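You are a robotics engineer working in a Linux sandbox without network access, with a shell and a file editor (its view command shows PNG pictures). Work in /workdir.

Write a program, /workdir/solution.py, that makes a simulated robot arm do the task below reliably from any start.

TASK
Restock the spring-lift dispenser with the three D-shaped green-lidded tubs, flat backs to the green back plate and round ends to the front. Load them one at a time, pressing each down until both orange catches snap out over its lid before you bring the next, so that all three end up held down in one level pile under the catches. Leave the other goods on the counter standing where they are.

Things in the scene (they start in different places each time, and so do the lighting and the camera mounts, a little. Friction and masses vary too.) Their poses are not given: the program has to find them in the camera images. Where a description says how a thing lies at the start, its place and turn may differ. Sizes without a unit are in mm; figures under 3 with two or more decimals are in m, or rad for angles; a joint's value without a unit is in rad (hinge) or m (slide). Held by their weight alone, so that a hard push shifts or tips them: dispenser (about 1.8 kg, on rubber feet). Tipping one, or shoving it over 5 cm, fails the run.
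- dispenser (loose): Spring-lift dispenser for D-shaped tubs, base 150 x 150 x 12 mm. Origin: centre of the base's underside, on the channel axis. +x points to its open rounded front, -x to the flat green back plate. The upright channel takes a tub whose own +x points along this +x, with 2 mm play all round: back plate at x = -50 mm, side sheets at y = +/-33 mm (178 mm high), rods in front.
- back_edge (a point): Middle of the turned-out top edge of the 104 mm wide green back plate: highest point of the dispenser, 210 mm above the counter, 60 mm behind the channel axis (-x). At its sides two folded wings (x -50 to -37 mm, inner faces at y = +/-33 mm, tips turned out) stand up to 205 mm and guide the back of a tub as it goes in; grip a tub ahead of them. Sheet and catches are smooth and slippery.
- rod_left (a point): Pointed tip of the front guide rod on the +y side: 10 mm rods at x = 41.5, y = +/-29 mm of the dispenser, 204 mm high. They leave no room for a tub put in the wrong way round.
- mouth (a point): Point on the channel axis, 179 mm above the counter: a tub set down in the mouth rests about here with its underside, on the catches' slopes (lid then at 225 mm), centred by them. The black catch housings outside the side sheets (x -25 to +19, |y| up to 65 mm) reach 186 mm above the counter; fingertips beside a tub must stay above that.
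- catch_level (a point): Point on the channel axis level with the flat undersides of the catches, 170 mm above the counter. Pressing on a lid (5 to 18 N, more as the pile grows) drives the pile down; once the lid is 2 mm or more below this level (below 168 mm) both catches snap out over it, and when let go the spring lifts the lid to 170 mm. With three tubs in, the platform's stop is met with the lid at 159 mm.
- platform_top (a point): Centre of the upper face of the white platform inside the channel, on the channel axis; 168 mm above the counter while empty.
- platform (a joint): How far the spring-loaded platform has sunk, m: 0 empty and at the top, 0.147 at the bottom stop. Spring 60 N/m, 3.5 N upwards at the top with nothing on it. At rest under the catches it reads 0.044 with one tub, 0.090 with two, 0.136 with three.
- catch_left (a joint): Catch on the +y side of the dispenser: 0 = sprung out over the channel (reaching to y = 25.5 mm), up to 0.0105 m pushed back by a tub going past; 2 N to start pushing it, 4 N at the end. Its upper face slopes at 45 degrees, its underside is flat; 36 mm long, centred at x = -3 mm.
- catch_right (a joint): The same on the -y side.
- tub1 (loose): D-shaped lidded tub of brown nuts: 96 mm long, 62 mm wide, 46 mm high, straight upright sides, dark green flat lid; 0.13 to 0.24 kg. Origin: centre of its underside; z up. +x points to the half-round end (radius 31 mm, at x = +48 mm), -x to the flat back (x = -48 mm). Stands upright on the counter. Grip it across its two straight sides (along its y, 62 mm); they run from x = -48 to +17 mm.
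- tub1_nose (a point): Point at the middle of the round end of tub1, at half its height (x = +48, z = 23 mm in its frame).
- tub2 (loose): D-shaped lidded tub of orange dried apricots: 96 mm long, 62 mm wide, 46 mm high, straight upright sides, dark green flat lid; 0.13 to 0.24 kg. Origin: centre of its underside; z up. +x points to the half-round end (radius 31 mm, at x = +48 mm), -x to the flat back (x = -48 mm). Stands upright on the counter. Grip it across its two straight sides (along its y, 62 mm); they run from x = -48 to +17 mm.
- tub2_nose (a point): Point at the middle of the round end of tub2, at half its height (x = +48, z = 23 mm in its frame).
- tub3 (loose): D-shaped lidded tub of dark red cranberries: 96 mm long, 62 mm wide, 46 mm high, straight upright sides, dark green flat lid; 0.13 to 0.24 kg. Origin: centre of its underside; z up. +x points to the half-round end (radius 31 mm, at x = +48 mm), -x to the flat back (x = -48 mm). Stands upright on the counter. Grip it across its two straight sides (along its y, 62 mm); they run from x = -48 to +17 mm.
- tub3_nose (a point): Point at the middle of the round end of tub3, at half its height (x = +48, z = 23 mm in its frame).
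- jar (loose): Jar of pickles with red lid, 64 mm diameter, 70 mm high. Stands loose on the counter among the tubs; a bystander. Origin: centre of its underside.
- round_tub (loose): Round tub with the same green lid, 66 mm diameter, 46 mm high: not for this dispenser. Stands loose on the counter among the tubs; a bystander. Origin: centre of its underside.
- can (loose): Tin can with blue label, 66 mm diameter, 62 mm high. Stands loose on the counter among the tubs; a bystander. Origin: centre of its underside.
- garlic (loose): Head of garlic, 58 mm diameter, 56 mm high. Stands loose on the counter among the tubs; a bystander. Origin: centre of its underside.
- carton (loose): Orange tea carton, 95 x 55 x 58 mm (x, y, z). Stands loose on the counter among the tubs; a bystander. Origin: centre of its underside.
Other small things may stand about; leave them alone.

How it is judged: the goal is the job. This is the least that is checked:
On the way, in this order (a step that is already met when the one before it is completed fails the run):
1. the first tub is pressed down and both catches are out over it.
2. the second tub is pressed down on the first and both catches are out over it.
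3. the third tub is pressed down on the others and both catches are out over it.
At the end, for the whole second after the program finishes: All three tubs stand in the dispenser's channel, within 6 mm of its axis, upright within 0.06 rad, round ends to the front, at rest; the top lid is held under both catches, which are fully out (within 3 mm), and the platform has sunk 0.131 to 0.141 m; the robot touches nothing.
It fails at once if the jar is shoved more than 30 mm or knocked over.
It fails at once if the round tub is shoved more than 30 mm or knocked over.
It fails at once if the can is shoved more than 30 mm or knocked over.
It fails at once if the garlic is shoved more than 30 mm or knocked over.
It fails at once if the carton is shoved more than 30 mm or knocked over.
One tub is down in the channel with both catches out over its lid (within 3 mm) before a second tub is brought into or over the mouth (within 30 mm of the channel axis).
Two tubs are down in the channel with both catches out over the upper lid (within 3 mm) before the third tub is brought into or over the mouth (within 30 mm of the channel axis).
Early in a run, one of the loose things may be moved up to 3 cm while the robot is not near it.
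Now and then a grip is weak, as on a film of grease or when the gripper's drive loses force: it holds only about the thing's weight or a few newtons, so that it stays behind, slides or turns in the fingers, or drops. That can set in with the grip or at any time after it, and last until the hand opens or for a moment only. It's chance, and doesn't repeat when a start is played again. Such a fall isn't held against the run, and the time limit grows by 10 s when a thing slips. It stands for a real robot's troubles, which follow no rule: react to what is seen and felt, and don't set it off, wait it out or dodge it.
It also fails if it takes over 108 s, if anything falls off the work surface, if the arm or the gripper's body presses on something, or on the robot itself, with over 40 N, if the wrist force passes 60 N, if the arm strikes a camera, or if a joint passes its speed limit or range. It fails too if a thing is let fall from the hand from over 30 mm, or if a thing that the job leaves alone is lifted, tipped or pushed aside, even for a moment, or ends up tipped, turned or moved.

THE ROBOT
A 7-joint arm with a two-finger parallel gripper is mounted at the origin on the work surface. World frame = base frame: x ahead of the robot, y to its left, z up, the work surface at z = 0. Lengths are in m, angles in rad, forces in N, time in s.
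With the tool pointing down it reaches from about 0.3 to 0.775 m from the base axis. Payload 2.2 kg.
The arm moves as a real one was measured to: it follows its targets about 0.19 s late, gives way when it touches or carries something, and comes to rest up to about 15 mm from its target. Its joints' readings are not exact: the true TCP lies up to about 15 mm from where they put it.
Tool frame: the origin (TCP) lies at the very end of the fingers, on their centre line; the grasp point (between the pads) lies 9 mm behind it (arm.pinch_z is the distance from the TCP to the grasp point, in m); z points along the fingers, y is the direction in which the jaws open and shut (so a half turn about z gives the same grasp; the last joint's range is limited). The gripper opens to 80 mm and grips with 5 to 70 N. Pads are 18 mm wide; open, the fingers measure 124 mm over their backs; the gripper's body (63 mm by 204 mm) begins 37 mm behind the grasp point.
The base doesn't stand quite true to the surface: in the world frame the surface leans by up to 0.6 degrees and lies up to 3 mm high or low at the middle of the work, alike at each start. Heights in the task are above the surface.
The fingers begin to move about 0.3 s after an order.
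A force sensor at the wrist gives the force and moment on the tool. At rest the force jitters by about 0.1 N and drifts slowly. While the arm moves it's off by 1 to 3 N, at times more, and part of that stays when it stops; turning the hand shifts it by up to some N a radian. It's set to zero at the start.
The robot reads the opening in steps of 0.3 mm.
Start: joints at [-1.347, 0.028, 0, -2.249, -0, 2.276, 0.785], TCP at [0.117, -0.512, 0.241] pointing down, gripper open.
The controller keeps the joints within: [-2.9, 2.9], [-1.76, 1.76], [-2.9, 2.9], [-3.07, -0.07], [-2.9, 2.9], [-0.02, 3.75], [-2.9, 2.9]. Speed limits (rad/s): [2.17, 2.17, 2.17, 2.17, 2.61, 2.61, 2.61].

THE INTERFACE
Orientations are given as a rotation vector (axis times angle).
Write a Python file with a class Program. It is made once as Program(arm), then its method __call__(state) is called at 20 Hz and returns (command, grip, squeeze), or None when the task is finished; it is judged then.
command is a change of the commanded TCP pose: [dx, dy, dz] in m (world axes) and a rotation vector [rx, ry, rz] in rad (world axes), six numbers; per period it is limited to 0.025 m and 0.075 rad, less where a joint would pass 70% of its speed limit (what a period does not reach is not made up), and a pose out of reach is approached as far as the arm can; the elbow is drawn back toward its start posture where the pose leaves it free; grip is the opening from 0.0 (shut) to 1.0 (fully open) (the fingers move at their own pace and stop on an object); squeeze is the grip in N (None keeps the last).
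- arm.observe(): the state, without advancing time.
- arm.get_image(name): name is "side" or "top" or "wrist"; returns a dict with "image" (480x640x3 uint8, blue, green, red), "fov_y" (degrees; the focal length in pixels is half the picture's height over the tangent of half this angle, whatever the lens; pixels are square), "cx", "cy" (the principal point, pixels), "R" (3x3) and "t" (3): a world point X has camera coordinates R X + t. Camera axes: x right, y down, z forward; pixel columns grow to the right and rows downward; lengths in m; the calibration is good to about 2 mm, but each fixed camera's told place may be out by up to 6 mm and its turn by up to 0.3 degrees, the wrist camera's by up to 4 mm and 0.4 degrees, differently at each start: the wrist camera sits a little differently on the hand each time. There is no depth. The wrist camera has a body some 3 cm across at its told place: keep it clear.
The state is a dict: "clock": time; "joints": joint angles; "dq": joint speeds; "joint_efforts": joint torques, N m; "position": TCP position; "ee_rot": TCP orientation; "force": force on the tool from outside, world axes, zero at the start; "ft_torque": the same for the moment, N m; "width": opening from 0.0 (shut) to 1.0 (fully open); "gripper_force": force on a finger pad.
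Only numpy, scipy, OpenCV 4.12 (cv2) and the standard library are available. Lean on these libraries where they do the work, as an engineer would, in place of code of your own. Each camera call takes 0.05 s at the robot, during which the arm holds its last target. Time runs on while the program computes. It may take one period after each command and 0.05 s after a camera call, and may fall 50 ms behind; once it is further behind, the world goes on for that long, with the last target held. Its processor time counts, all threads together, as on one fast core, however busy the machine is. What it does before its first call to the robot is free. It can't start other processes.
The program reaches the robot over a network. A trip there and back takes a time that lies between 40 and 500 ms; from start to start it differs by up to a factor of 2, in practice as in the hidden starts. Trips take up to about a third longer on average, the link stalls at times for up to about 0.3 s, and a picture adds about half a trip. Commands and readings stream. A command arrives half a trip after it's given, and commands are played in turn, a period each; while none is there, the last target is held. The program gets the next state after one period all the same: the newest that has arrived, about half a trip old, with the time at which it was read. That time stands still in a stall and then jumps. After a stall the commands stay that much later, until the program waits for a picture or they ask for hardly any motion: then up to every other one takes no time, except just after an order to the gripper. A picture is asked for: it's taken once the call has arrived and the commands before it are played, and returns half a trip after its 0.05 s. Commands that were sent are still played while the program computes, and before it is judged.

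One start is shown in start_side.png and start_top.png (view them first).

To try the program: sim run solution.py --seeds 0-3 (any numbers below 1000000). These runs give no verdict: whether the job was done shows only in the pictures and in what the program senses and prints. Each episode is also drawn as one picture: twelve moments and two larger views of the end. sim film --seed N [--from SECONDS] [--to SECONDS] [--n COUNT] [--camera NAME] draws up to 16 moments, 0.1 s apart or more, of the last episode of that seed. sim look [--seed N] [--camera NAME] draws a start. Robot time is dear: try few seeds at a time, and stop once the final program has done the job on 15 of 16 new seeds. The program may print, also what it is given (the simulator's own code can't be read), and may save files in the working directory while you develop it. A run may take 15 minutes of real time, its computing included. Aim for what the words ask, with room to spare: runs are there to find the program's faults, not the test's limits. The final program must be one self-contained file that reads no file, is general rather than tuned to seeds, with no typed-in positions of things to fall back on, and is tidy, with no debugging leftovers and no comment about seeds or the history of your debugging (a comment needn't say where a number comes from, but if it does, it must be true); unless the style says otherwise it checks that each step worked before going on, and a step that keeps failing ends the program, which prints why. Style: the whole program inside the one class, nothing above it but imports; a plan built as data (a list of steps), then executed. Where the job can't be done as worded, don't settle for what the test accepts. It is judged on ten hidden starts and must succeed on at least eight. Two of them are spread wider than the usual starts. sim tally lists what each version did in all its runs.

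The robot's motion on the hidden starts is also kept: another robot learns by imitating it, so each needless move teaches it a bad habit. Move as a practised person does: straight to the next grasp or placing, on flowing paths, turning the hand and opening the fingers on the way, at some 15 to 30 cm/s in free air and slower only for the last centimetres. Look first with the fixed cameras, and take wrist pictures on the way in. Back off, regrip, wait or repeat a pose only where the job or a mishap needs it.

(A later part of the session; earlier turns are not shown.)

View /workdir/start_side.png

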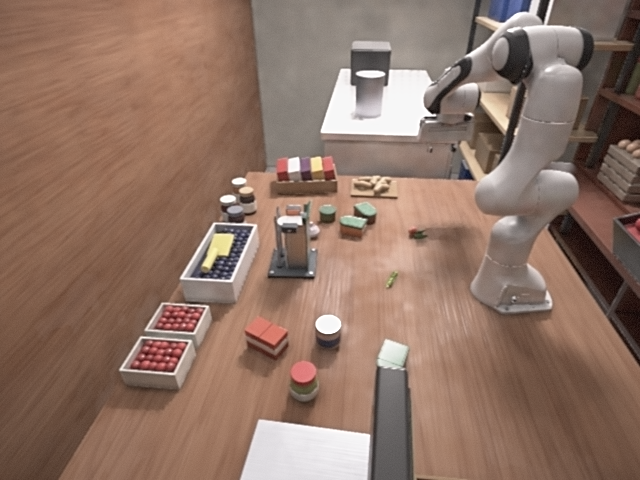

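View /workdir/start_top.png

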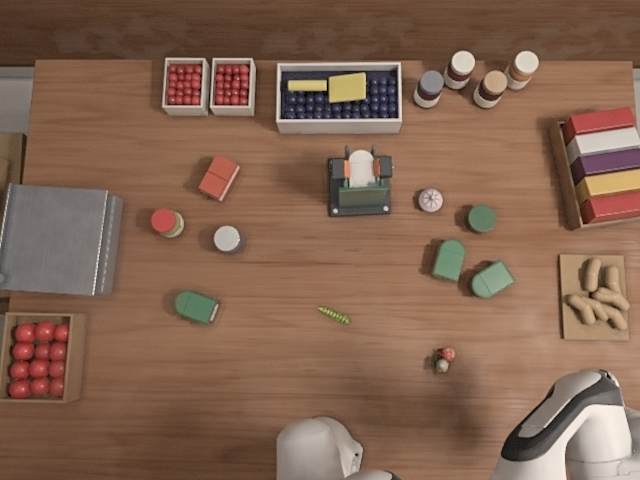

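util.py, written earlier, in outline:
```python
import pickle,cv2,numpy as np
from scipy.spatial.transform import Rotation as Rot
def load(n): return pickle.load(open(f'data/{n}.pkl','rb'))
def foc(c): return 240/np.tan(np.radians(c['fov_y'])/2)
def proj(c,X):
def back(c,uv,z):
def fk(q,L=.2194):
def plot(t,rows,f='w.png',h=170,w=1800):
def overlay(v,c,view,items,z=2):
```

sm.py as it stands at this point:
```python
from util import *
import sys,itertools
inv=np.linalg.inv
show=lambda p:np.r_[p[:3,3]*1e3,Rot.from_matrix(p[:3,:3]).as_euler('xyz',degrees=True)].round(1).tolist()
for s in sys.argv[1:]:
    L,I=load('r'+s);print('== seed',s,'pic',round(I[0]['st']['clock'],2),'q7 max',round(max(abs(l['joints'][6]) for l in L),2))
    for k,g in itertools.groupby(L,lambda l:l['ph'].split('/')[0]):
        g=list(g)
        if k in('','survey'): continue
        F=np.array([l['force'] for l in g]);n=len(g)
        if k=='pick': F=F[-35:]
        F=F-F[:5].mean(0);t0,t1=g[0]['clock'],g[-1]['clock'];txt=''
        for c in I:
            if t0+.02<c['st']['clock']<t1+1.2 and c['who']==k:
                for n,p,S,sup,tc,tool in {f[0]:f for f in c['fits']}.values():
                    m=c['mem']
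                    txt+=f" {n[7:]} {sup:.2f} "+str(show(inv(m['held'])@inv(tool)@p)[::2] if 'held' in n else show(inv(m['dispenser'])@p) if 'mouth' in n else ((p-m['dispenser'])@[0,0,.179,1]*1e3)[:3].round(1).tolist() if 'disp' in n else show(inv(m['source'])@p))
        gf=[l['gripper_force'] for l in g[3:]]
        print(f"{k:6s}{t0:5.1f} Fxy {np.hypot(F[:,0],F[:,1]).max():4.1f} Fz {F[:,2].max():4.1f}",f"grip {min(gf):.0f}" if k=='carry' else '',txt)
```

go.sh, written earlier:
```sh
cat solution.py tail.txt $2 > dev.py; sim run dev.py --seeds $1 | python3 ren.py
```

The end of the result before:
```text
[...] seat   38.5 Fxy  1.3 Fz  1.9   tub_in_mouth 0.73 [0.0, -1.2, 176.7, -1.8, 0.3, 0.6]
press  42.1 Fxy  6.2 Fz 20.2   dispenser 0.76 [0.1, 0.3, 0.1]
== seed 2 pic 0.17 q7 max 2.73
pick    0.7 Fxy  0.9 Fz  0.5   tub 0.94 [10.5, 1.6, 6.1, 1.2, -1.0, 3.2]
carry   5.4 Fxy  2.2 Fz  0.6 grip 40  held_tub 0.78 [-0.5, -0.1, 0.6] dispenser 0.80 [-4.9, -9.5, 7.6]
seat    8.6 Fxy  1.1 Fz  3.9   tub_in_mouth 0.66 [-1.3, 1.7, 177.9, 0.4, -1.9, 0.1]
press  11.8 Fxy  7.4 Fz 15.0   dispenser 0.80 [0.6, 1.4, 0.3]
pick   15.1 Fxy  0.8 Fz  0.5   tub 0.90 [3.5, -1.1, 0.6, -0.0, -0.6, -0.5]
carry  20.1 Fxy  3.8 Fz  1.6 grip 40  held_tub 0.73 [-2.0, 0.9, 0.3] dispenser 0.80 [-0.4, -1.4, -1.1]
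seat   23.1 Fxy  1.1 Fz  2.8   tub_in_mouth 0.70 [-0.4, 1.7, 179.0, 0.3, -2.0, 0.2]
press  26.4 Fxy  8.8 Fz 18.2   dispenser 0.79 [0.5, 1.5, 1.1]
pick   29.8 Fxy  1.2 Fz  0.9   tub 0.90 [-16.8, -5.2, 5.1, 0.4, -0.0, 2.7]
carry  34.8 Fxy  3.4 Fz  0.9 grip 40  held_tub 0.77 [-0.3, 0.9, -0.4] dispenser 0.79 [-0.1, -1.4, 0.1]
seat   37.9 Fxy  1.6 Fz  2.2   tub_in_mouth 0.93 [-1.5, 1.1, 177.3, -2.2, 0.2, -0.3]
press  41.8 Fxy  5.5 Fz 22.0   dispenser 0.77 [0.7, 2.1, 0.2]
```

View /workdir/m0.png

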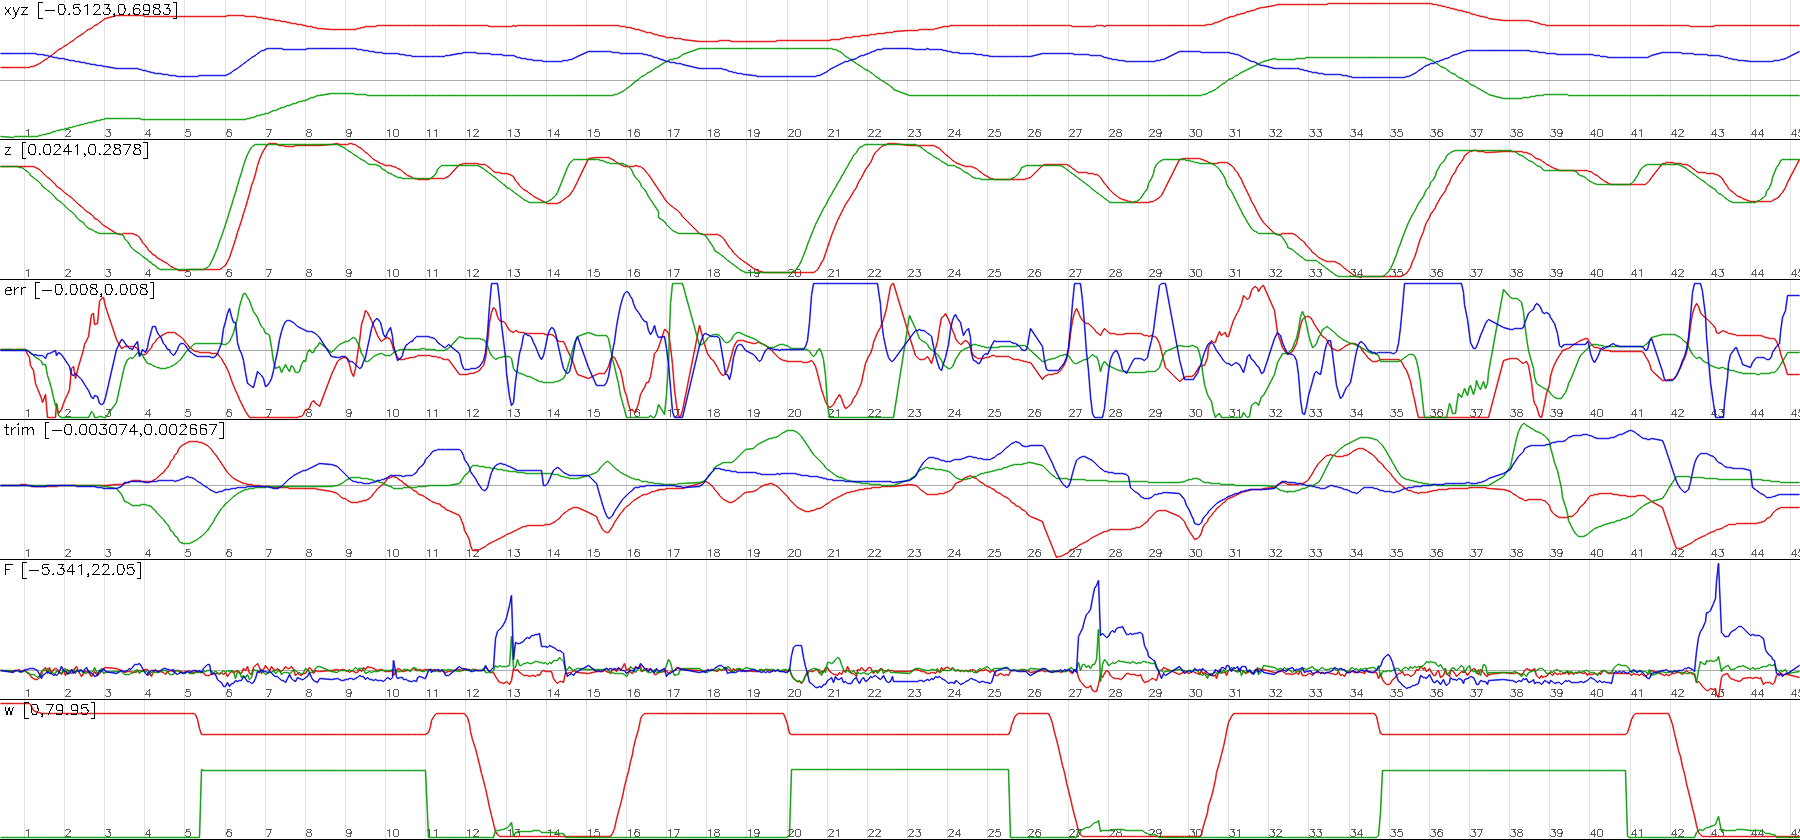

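```bash
cd /workdir; python3 -c "
from util import *
for s,a in (('r2',27.1),('r1',12.5)):
 L,I=load(s);D=np.linalg.inv([c for c in I if c['st']['clock']<a][-1]['mem']['dispenser'])
 for l in L:
  if a<l['clock']<a+1.7: print(round(l['clock'],2),((D@np.r_[l['hand'][:3],1])[:3]*1e3).round(1),l['force'].round(1))
"; sh go.sh 6-8; sh go.sh 13; python3 sm.py 6 7 8 13; sim tally
```

View /workdir/pics/film_21_2.png

```text
27.12 [ -7.8   2.3 231.6] [-0.6  0.4 -0.3]
27.17 [ -8.9   2.4 228.4] [0.1 0.1 0.2]
27.21 [ -9.4   2.4 225.8] [ 0.3  0.2 -0.3]
27.27 [ -8.9   2.4 223.4] [-1.3  1.8  7.1]
27.31 [ -8.3   2.4 223. ] [-2.1  0.   7.9]
27.36 [ -7.9   2.3 222.8] [-2.6  1.2  8.7]
27.41 [ -7.7   2.2 222.7] [-3.3  1.4 10.4]
27.47 [ -7.5   2.1 222.5] [-3.4  0.7 11.6]
27.51 [ -7.3   2.  222.1] [-3.5  1.1 11.8]
27.57 [ -7.    1.8 221.4] [-3.1  0.5 12.5]
27.62 [ -6.7   1.6 220.6] [-3.9  1.3 14.8]
27.67 [ -6.6   1.7 219.5] [-4.2  1.3 16.9]
27.71 [ -6.1   1.8 219. ] [-4.1  2.3 17.3]
27.76 [ -6.2   2.4 217.5] [-2.7  8.5 18.4]
27.82 [ -6.3   3.6 213.4] [-0.8 -2.1  7.2]
27.87 [ -6.6   2.9 207.9] [-1.4  1.2  7.5]
27.92 [ -6.9   2.6 202. ] [-0.6  2.4  7.3]
27.96 [ -6.9   3.1 197.4] [0.  1.8 6.9]
28.01 [ -6.7   3.5 192.4] [-0.2  1.1  7. ]
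28.07 [ -6.8   3.7 187.1] [-1.   1.3  7.8]
28.12 [ -6.8   3.8 183.3] [-1.4  1.7  8.2]
28.16 [ -6.8   4.  180.6] [-1.6  1.4  7.9]
28.21 [ -6.8   4.1 177.8] [-1.5  1.6  8.7]
28.27 [ -6.8   4.3 174.8] [-1.6  2.   8.8]
28.31 [ -6.9   4.4 172.9] [-1.9  1.9  8.8]
28.36 [ -6.9   4.5 170.8] [-1.5  1.9  9. ]
28.36 [ -6.9   4.5 170.8] [-1.5  1.9  9. ]
28.46 [ -7.    4.5 167.5] [-0.6  1.7  7.5]
28.52 [ -7.    4.6 166. ] [-0.6  1.7  7.5]
28.56 [ -7.    4.6 165.2] [-0.7  1.6  7.6]
28.61 [ -7.    4.6 164.6] [-0.8  1.9  7.5]
28.67 [ -7.    4.6 164.3] [-0.7  1.7  7.7]
28.71 [ -7.    4.6 164.3] [-0.9  1.4  7.7]
28.77 [ -7.    4.6 164.3] [-0.9  1.7  7.9]
12.53 [ -3.3   0.4 236.7] [0.5 1.4 0.9]
12.58 [ -4.6   0.7 235.3] [0.7 1.8 0.8]
12.63 [ -6.5   1.2 232.7] [-0.1  1.5  0.9]
12.68 [ -8.    1.5 229.8] [-0.1  1.3  0.6]
12.73 [ -8.8   1.8 226.6] [-0.1  1.1  0.7]
12.78 [ -9.1   2.  223.3] [-0.6  0.7  1.7]
12.83 [ -8.7   1.9 220.9] [-0.9  2.5  5.4]
12.88 [ -8.2   1.2 220.3] [-1.7 -0.7  8.2]
12.93 [ -8.1   0.2 220.3] [-1.1  0.7  6.8]
12.98 [ -7.9  -0.2 220. ] [-1.3  0.4  8. ]
13.03 [ -7.7  -0.1 219.5] [-1.6  0.8  8.9]
13.08 [ -7.4   0.1 218.7] [-2.4 -0.  10.6]
13.13 [ -7.5  -0.1 218. ] [-3.6  0.2 13.2]
13.18 [ -7.6  -0.1 217.4] [-4.9  1.  15.8]
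13.22 [ -7.4   0.1 217.2] [-6.1 -0.4 18.2]
13.28 [ -7.3   0.  217.2] [-7.1  0.3 20.3]
13.33 [ -7.2   0.  217.1] [-8.2  0.2 22.7]
13.38 [ -7.3   0.1 215.9] [-0.8  1.4  4.7]
13.43 [ -7.6   0.7 210.4] [0.3 0.8 5.5]
13.48 [ -7.4   1.  203.1] [-0.4  0.3  5.8]
13.53 [ -7.4   1.2 195.8] [-0.3  0.9  5.4]
13.58 [ -7.3   1.4 189.1] [-1.1  0.7  5.5]
13.63 [ -7.2   1.5 183.4] [-0.6  0.6  5.5]
13.68 [ -7.2   1.7 178.9] [-0.6  0.7  5.8]
13.73 [ -7.1   1.8 175.2] [-1.2  1.1  6.3]
13.78 [ -7.1   1.9 172.2] [-1.3  0.8  6.5]
13.83 [ -7.1   2.  169.8] [-0.9  0.8  6.5]
13.88 [ -7.1   2.  167.7] [-1.2  0.7  6.8]
13.93 [ -7.1   2.1 165.7] [-0.5  1.1  4.9]
13.98 [ -7.1   2.2 163.6] [-0.5  1.3  5.2]
14.03 [ -7.1   2.2 161.9] [-0.4  1.1  4.7]
14.08 [ -7.1   2.3 160.6] [-0.2  1.2  5. ]
14.13 [ -7.1   2.3 159.7] [-0.4  1.2  4.8]
14.18 [ -7.    2.3 159.5] [-0.3  1.1  4.6]
seed 6: ran (73.55 s, 2.19 s of it while the program computed)
  peaks (forces smoothed over 0.04 s; joint_speed as a share of its limit): {'wrist_N': 14.11, 'joint_speed': 0.38}
  printed:
    Could not pick up tub 3: something is in the way. Trying again.
    Could not pick up tub 3: something is in the way. Trying again.
    All three tubs are held under the catches.
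seed 7: ran (52.75 s, 1.35 s of it while the program computed)
  peaks (forces smoothed over 0.04 s; joint_speed as a share of its limit): {'wrist_N': 15.52, 'joint_speed': 0.38}
  printed:
    Could not carry tub 1: the tub is not between the fingers. Trying again.
    All three tubs are held under the catches.
seed 8: ran (74.36 s, 1.93 s of it while the program computed)
  peaks (forces smoothed over 0.04 s; joint_speed as a share of its limit): {'wrist_N': 13.42, 'joint_speed': 0.59}
  printed:
    Could not seat tub 1: the tub does not sit squarely in the mouth. Trying again.
    Could not carry tub 1: the tub has turned in the fingers. Trying again.
    All three tubs are held under the catches.
seed 6 drawn, picture: /workdir/pics/film_24_6.png
seed 7 drawn, picture: /workdir/pics/film_24_7.png
seed 8 drawn, picture: /workdir/pics/film_24_8.png
3 run
seed 13: ran (47.89 s, 1.15 s of it while the program computed)
  peaks (forces smoothed over 0.04 s; joint_speed as a share of its limit): {'wrist_N': 22.27, 'joint_speed': 0.41}
  printed:
    All three tubs are held under the catches.
seed 13 drawn, picture: /workdir/pics/film_25_13.png
1 run
== seed 6 pic 0.17 q7 max 1.57
pick    0.9 Fxy  0.7 Fz  0.4   tub 0.84 [8.8, -9.1, 2.9, -1.0, -0.9, -0.7]
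carry   7.8 Fxy  2.9 Fz  0.6 grip 40  held_tub 0.84 [-0.3, 1.6, 0.3] dispenser 0.83 [4.6, -8.6, 7.3]
seat   10.4 Fxy  1.1 Fz  2.3   tub_in_mouth 0.62 [-1.3, -2.9, 175.3, -3.6, 1.9, 3.1]
press  14.2 Fxy  5.4 Fz 11.0   dispenser 0.85 [-0.3, 0.1, -0.1]
pick   17.6 Fxy  0.7 Fz  0.5   tub 0.85 [-8.9, -0.7, 2.6, 0.4, -0.1, 4.3]
carry  23.9 Fxy  2.3 Fz  1.7 grip 40  held_tub 0.40 [18.0, -8.0, -17.0] dispenser 0.85 [0.1, -0.1, 0.1]
seat   28.0 Fxy  1.1 Fz  1.6   tub_in_mouth 0.48 [-1.3, 0.4, 176.5, -0.0, -0.8, -0.1]
press  31.6 Fxy  2.7 Fz 14.2   dispenser 0.82 [-0.0, 0.5, -0.2]
pick   34.9 Fxy  1.1 Fz  1.4   tub 0.96 [-7.3, -12.2, 2.1, -1.0, -1.1, -3.3]
start_over 38.9 Fxy  3.4 Fz  8.4  
pick   43.3 Fxy  5.7 Fz  7.4   tub 0.85 [12.8, -5.5, 2.0, -0.8, -1.3, -1.7]
start_over 49.3 Fxy  8.4 Fz  1.8  
pick   53.8 Fxy  4.5 Fz  1.2   tub 0.90 [11.7, -6.5, 1.9, -0.7, -1.2, -3.4]
carry  61.8 Fxy 10.0 Fz  0.9 grip 40  held_tub 0.71 [-1.5, 1.4, 0.5] dispenser 0.88 [0.2, -0.8, 0.1]
seat   64.9 Fxy  0.9 Fz  2.3   tub_in_mouth 0.55 [-1.0, 0.2, 176.4, -0.6, -0.5, -0.0]
press  68.3 Fxy  3.6 Fz 15.8   dispenser 0.78 [-0.2, 0.8, -0.2]
== seed 7 pic 0.17 q7 max 1.85
pick    0.8 Fxy  0.7 Fz  1.1   tub 0.85 [9.3, -2.7, 4.4, -0.3, 0.4, 1.0]
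carry   5.4 Fxy  0.5 Fz  0.5 grip 6 
start_over  6.2 Fxy  1.2 Fz  2.4  
pick    7.6 Fxy  0.7 Fz  1.2   tub 0.81 [-0.1, 2.2, -0.8, -0.2, -0.6, 0.7]
carry  11.1 Fxy  1.9 Fz  0.8 grip 40  held_tub 0.80 [-1.3, 1.6, -0.1] dispenser 0.84 [1.9, -9.5, 8.6]
seat   14.3 Fxy  1.3 Fz  1.8   tub_in_mouth 0.68 [0.9, 0.5, 177.6, -0.1, 1.1, -0.4]
press  17.9 Fxy  4.5 Fz 15.2   dispenser 0.83 [-0.1, 0.1, -0.3]
pick   21.1 Fxy  0.9 Fz  0.6   tub 0.85 [-12.5, -28.2, 5.1, -0.5, 0.1, 1.4]
carry  27.0 Fxy  2.5 Fz  1.6 grip 40  held_tub 0.74 [4.1, -1.5, 0.6] dispenser 0.91 [-0.4, -0.5, 0.2]
seat   30.6 Fxy  1.1 Fz  2.4   tub_in_mouth 0.67 [0.8, 0.9, 178.6, -1.1, -1.2, 0.4]
press  34.1 Fxy  2.3 Fz 13.1   dispenser 0.82 [0.3, 0.6, -0.2]
pick   37.4 Fxy  1.5 Fz  0.5   tub 0.80 [0.7, -7.4, 5.4, -0.5, -1.4, 1.7]
carry  41.9 Fxy  2.7 Fz  0.2 grip 40  held_tub 0.74 [1.8, -2.0, 0.6] dispenser 0.91 [-0.1, -0.5, 0.1]
seat   44.4 Fxy  1.6 Fz  1.9   tub_in_mouth 0.77 [0.3, -0.2, 177.7, -2.0, -0.0, 0.4]
press  47.9 Fxy  3.8 Fz 17.1   dispenser 0.84 [0.2, 0.5, -0.2]
== seed 8 pic 0.24 q7 max 2.52
pick    0.8 Fxy  1.0 Fz  0.8   tub 0.84 [10.5, -12.5, 4.4, -0.6, 0.3, 1.0]
carry   6.4 Fxy  1.9 Fz  0.9 grip 40  held_tub 0.62 [10.5, -3.9, -10.4] dispenser 0.81 [6.0, -5.5, 8.2]
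seat    9.6 Fxy  4.0 Fz  4.0   tub_in_mouth 0.59 [-1.4, -0.0, 180.4, 0.6, 12.8, 4.0]
take_back 15.7 Fxy  4.7 Fz  2.2  
carry  18.6 Fxy  1.6 Fz  1.1 grip 39  held_tub 0.31 [-11.1, -13.6, -6.9]
start_over 20.0 Fxy  3.4 Fz 10.3  
pick   27.9 Fxy  0.5 Fz  0.7   tub 0.91 [-1.3, -2.5, 0.3, -0.7, -0.4, 2.2]
carry  31.3 Fxy  2.0 Fz  0.2 grip 40  held_tub 0.69 [6.2, 1.0, -3.7] dispenser 0.82 [-0.1, -0.2, -0.4]
seat   34.4 Fxy  1.4 Fz  2.8   tub_in_mouth 0.70 [-1.0, 1.5, 178.4, 0.8, -3.2, -0.9]
press  38.1 Fxy  2.1 Fz  8.7   dispenser 0.82 [0.3, 0.2, 1.4]
pick   41.6 Fxy  0.9 Fz  0.6   tub 0.90 [-0.7, 4.9, 6.3, 0.9, 1.1, -1.8]
carry  47.3 Fxy  3.6 Fz  0.4 grip 40  held_tub 0.82 [0.1, -0.7, -0.1] dispenser 0.82 [-1.0, -0.7, -1.2]
seat   50.8 Fxy  1.3 Fz  1.8   tub_in_mouth 0.69 [1.1, 1.7, 177.8, -0.1, -1.8, -0.5]
press  54.5 Fxy  3.2 Fz 14.8   dispenser 0.78 [0.9, 0.8, 1.1]
pick   57.9 Fxy  0.6 Fz  0.8   tub 0.93 [3.0, -2.2, 5.4, -0.7, -0.8, -1.9]
carry  62.9 Fxy  3.0 Fz  1.0 grip 40  held_tub 0.75 [0.3, -0.5, 0.0] dispenser 0.85 [-0.6, -0.4, -1.3]
seat   65.8 Fxy  1.3 Fz  2.3   tub_in_mouth 0.67 [0.8, 1.0, 178.1, -0.5, -1.9, -0.8]
press  69.3 Fxy  3.1 Fz 12.1   dispenser 0.81 [0.7, 0.5, 1.3]
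== seed 13 pic 0.17 q7 max 2.55
pick    0.7 Fxy  0.7 Fz  0.5   tub 0.87 [-6.6, -4.3, 2.7, -0.7, -0.8, 0.5]
carry   6.8 Fxy  2.7 Fz  0.8 grip 40  held_tub 0.89 [0.9, 0.2, 0.4] dispenser 0.81 [-7.1, -16.6, 9.7]
seat    9.4 Fxy  1.3 Fz  1.9   tub_in_mouth 0.77 [-0.5, 0.0, 176.3, -0.5, 0.7, 0.1]
press  13.0 Fxy  2.4 Fz 13.9   dispenser 0.86 [-0.1, 0.3, -0.7]
pick   16.2 Fxy  0.9 Fz  0.2   tub 0.94 [30.9, -2.8, 2.5, 0.4, -0.6, 2.5]
carry  21.3 Fxy  2.4 Fz  1.3 grip 40  held_tub 0.91 [-2.7, -1.0, 0.2] dispenser 0.84 [-0.4, -0.4, 0.4]
seat   24.4 Fxy  1.1 Fz  2.4   tub_in_mouth 0.71 [-0.2, 0.8, 177.2, 0.5, -1.9, -0.4]
press  27.8 Fxy  2.7 Fz 12.3   dispenser 0.83 [0.4, 0.5, -0.4]
pick   31.1 Fxy  1.0 Fz  0.7   tub 0.94 [-11.0, -3.9, 4.6, -1.1, -1.2, 2.0]
carry  36.2 Fxy  2.7 Fz  0.8 grip 40  held_tub 0.66 [2.0, 0.3, -0.4] dispenser 0.80 [-0.6, -0.7, 0.3]
seat   39.1 Fxy  1.1 Fz  2.8   tub_in_mouth 0.74 [1.5, 0.2, 177.4, -0.9, -2.3, -0.1]
press  43.1 Fxy  8.5 Fz 27.4   dispenser 0.88 [0.6, 0.7, -0.2]
version 1, probe.py: 4 runs, on seeds 0-3; peak wrist force 0 N, highest fall 0 mm, largest shift of a thing to be left alone 0 mm
version 2, probe.py: 12 runs, on seeds 4-15; peak wrist force 0 N, highest fall 0 mm, largest shift of a thing to be left alone 0 mm
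version 3, probe2.py: 1 runs, on seeds 0; peak wrist force 1 N, highest fall 0 mm, largest shift of a thing to be left alone 0 mm
version 4, probe3.py: 1 runs, on seeds 0; peak wrist force 1 N, highest fall 0 mm, largest shift of a thing to be left alone 0 mm
version 5, dev.py: 1 runs, on seeds 0; peak wrist force 16 N, highest fall 1 mm, largest shift of a thing to be left alone 0 mm
version 6, dev.py: 6 runs, on seeds 1-2,6-8,13; peak wrist force 22 N, highest fall 8 mm, largest shift of a thing to be left alone 0 mm
The program as it stands hasn't run.
```

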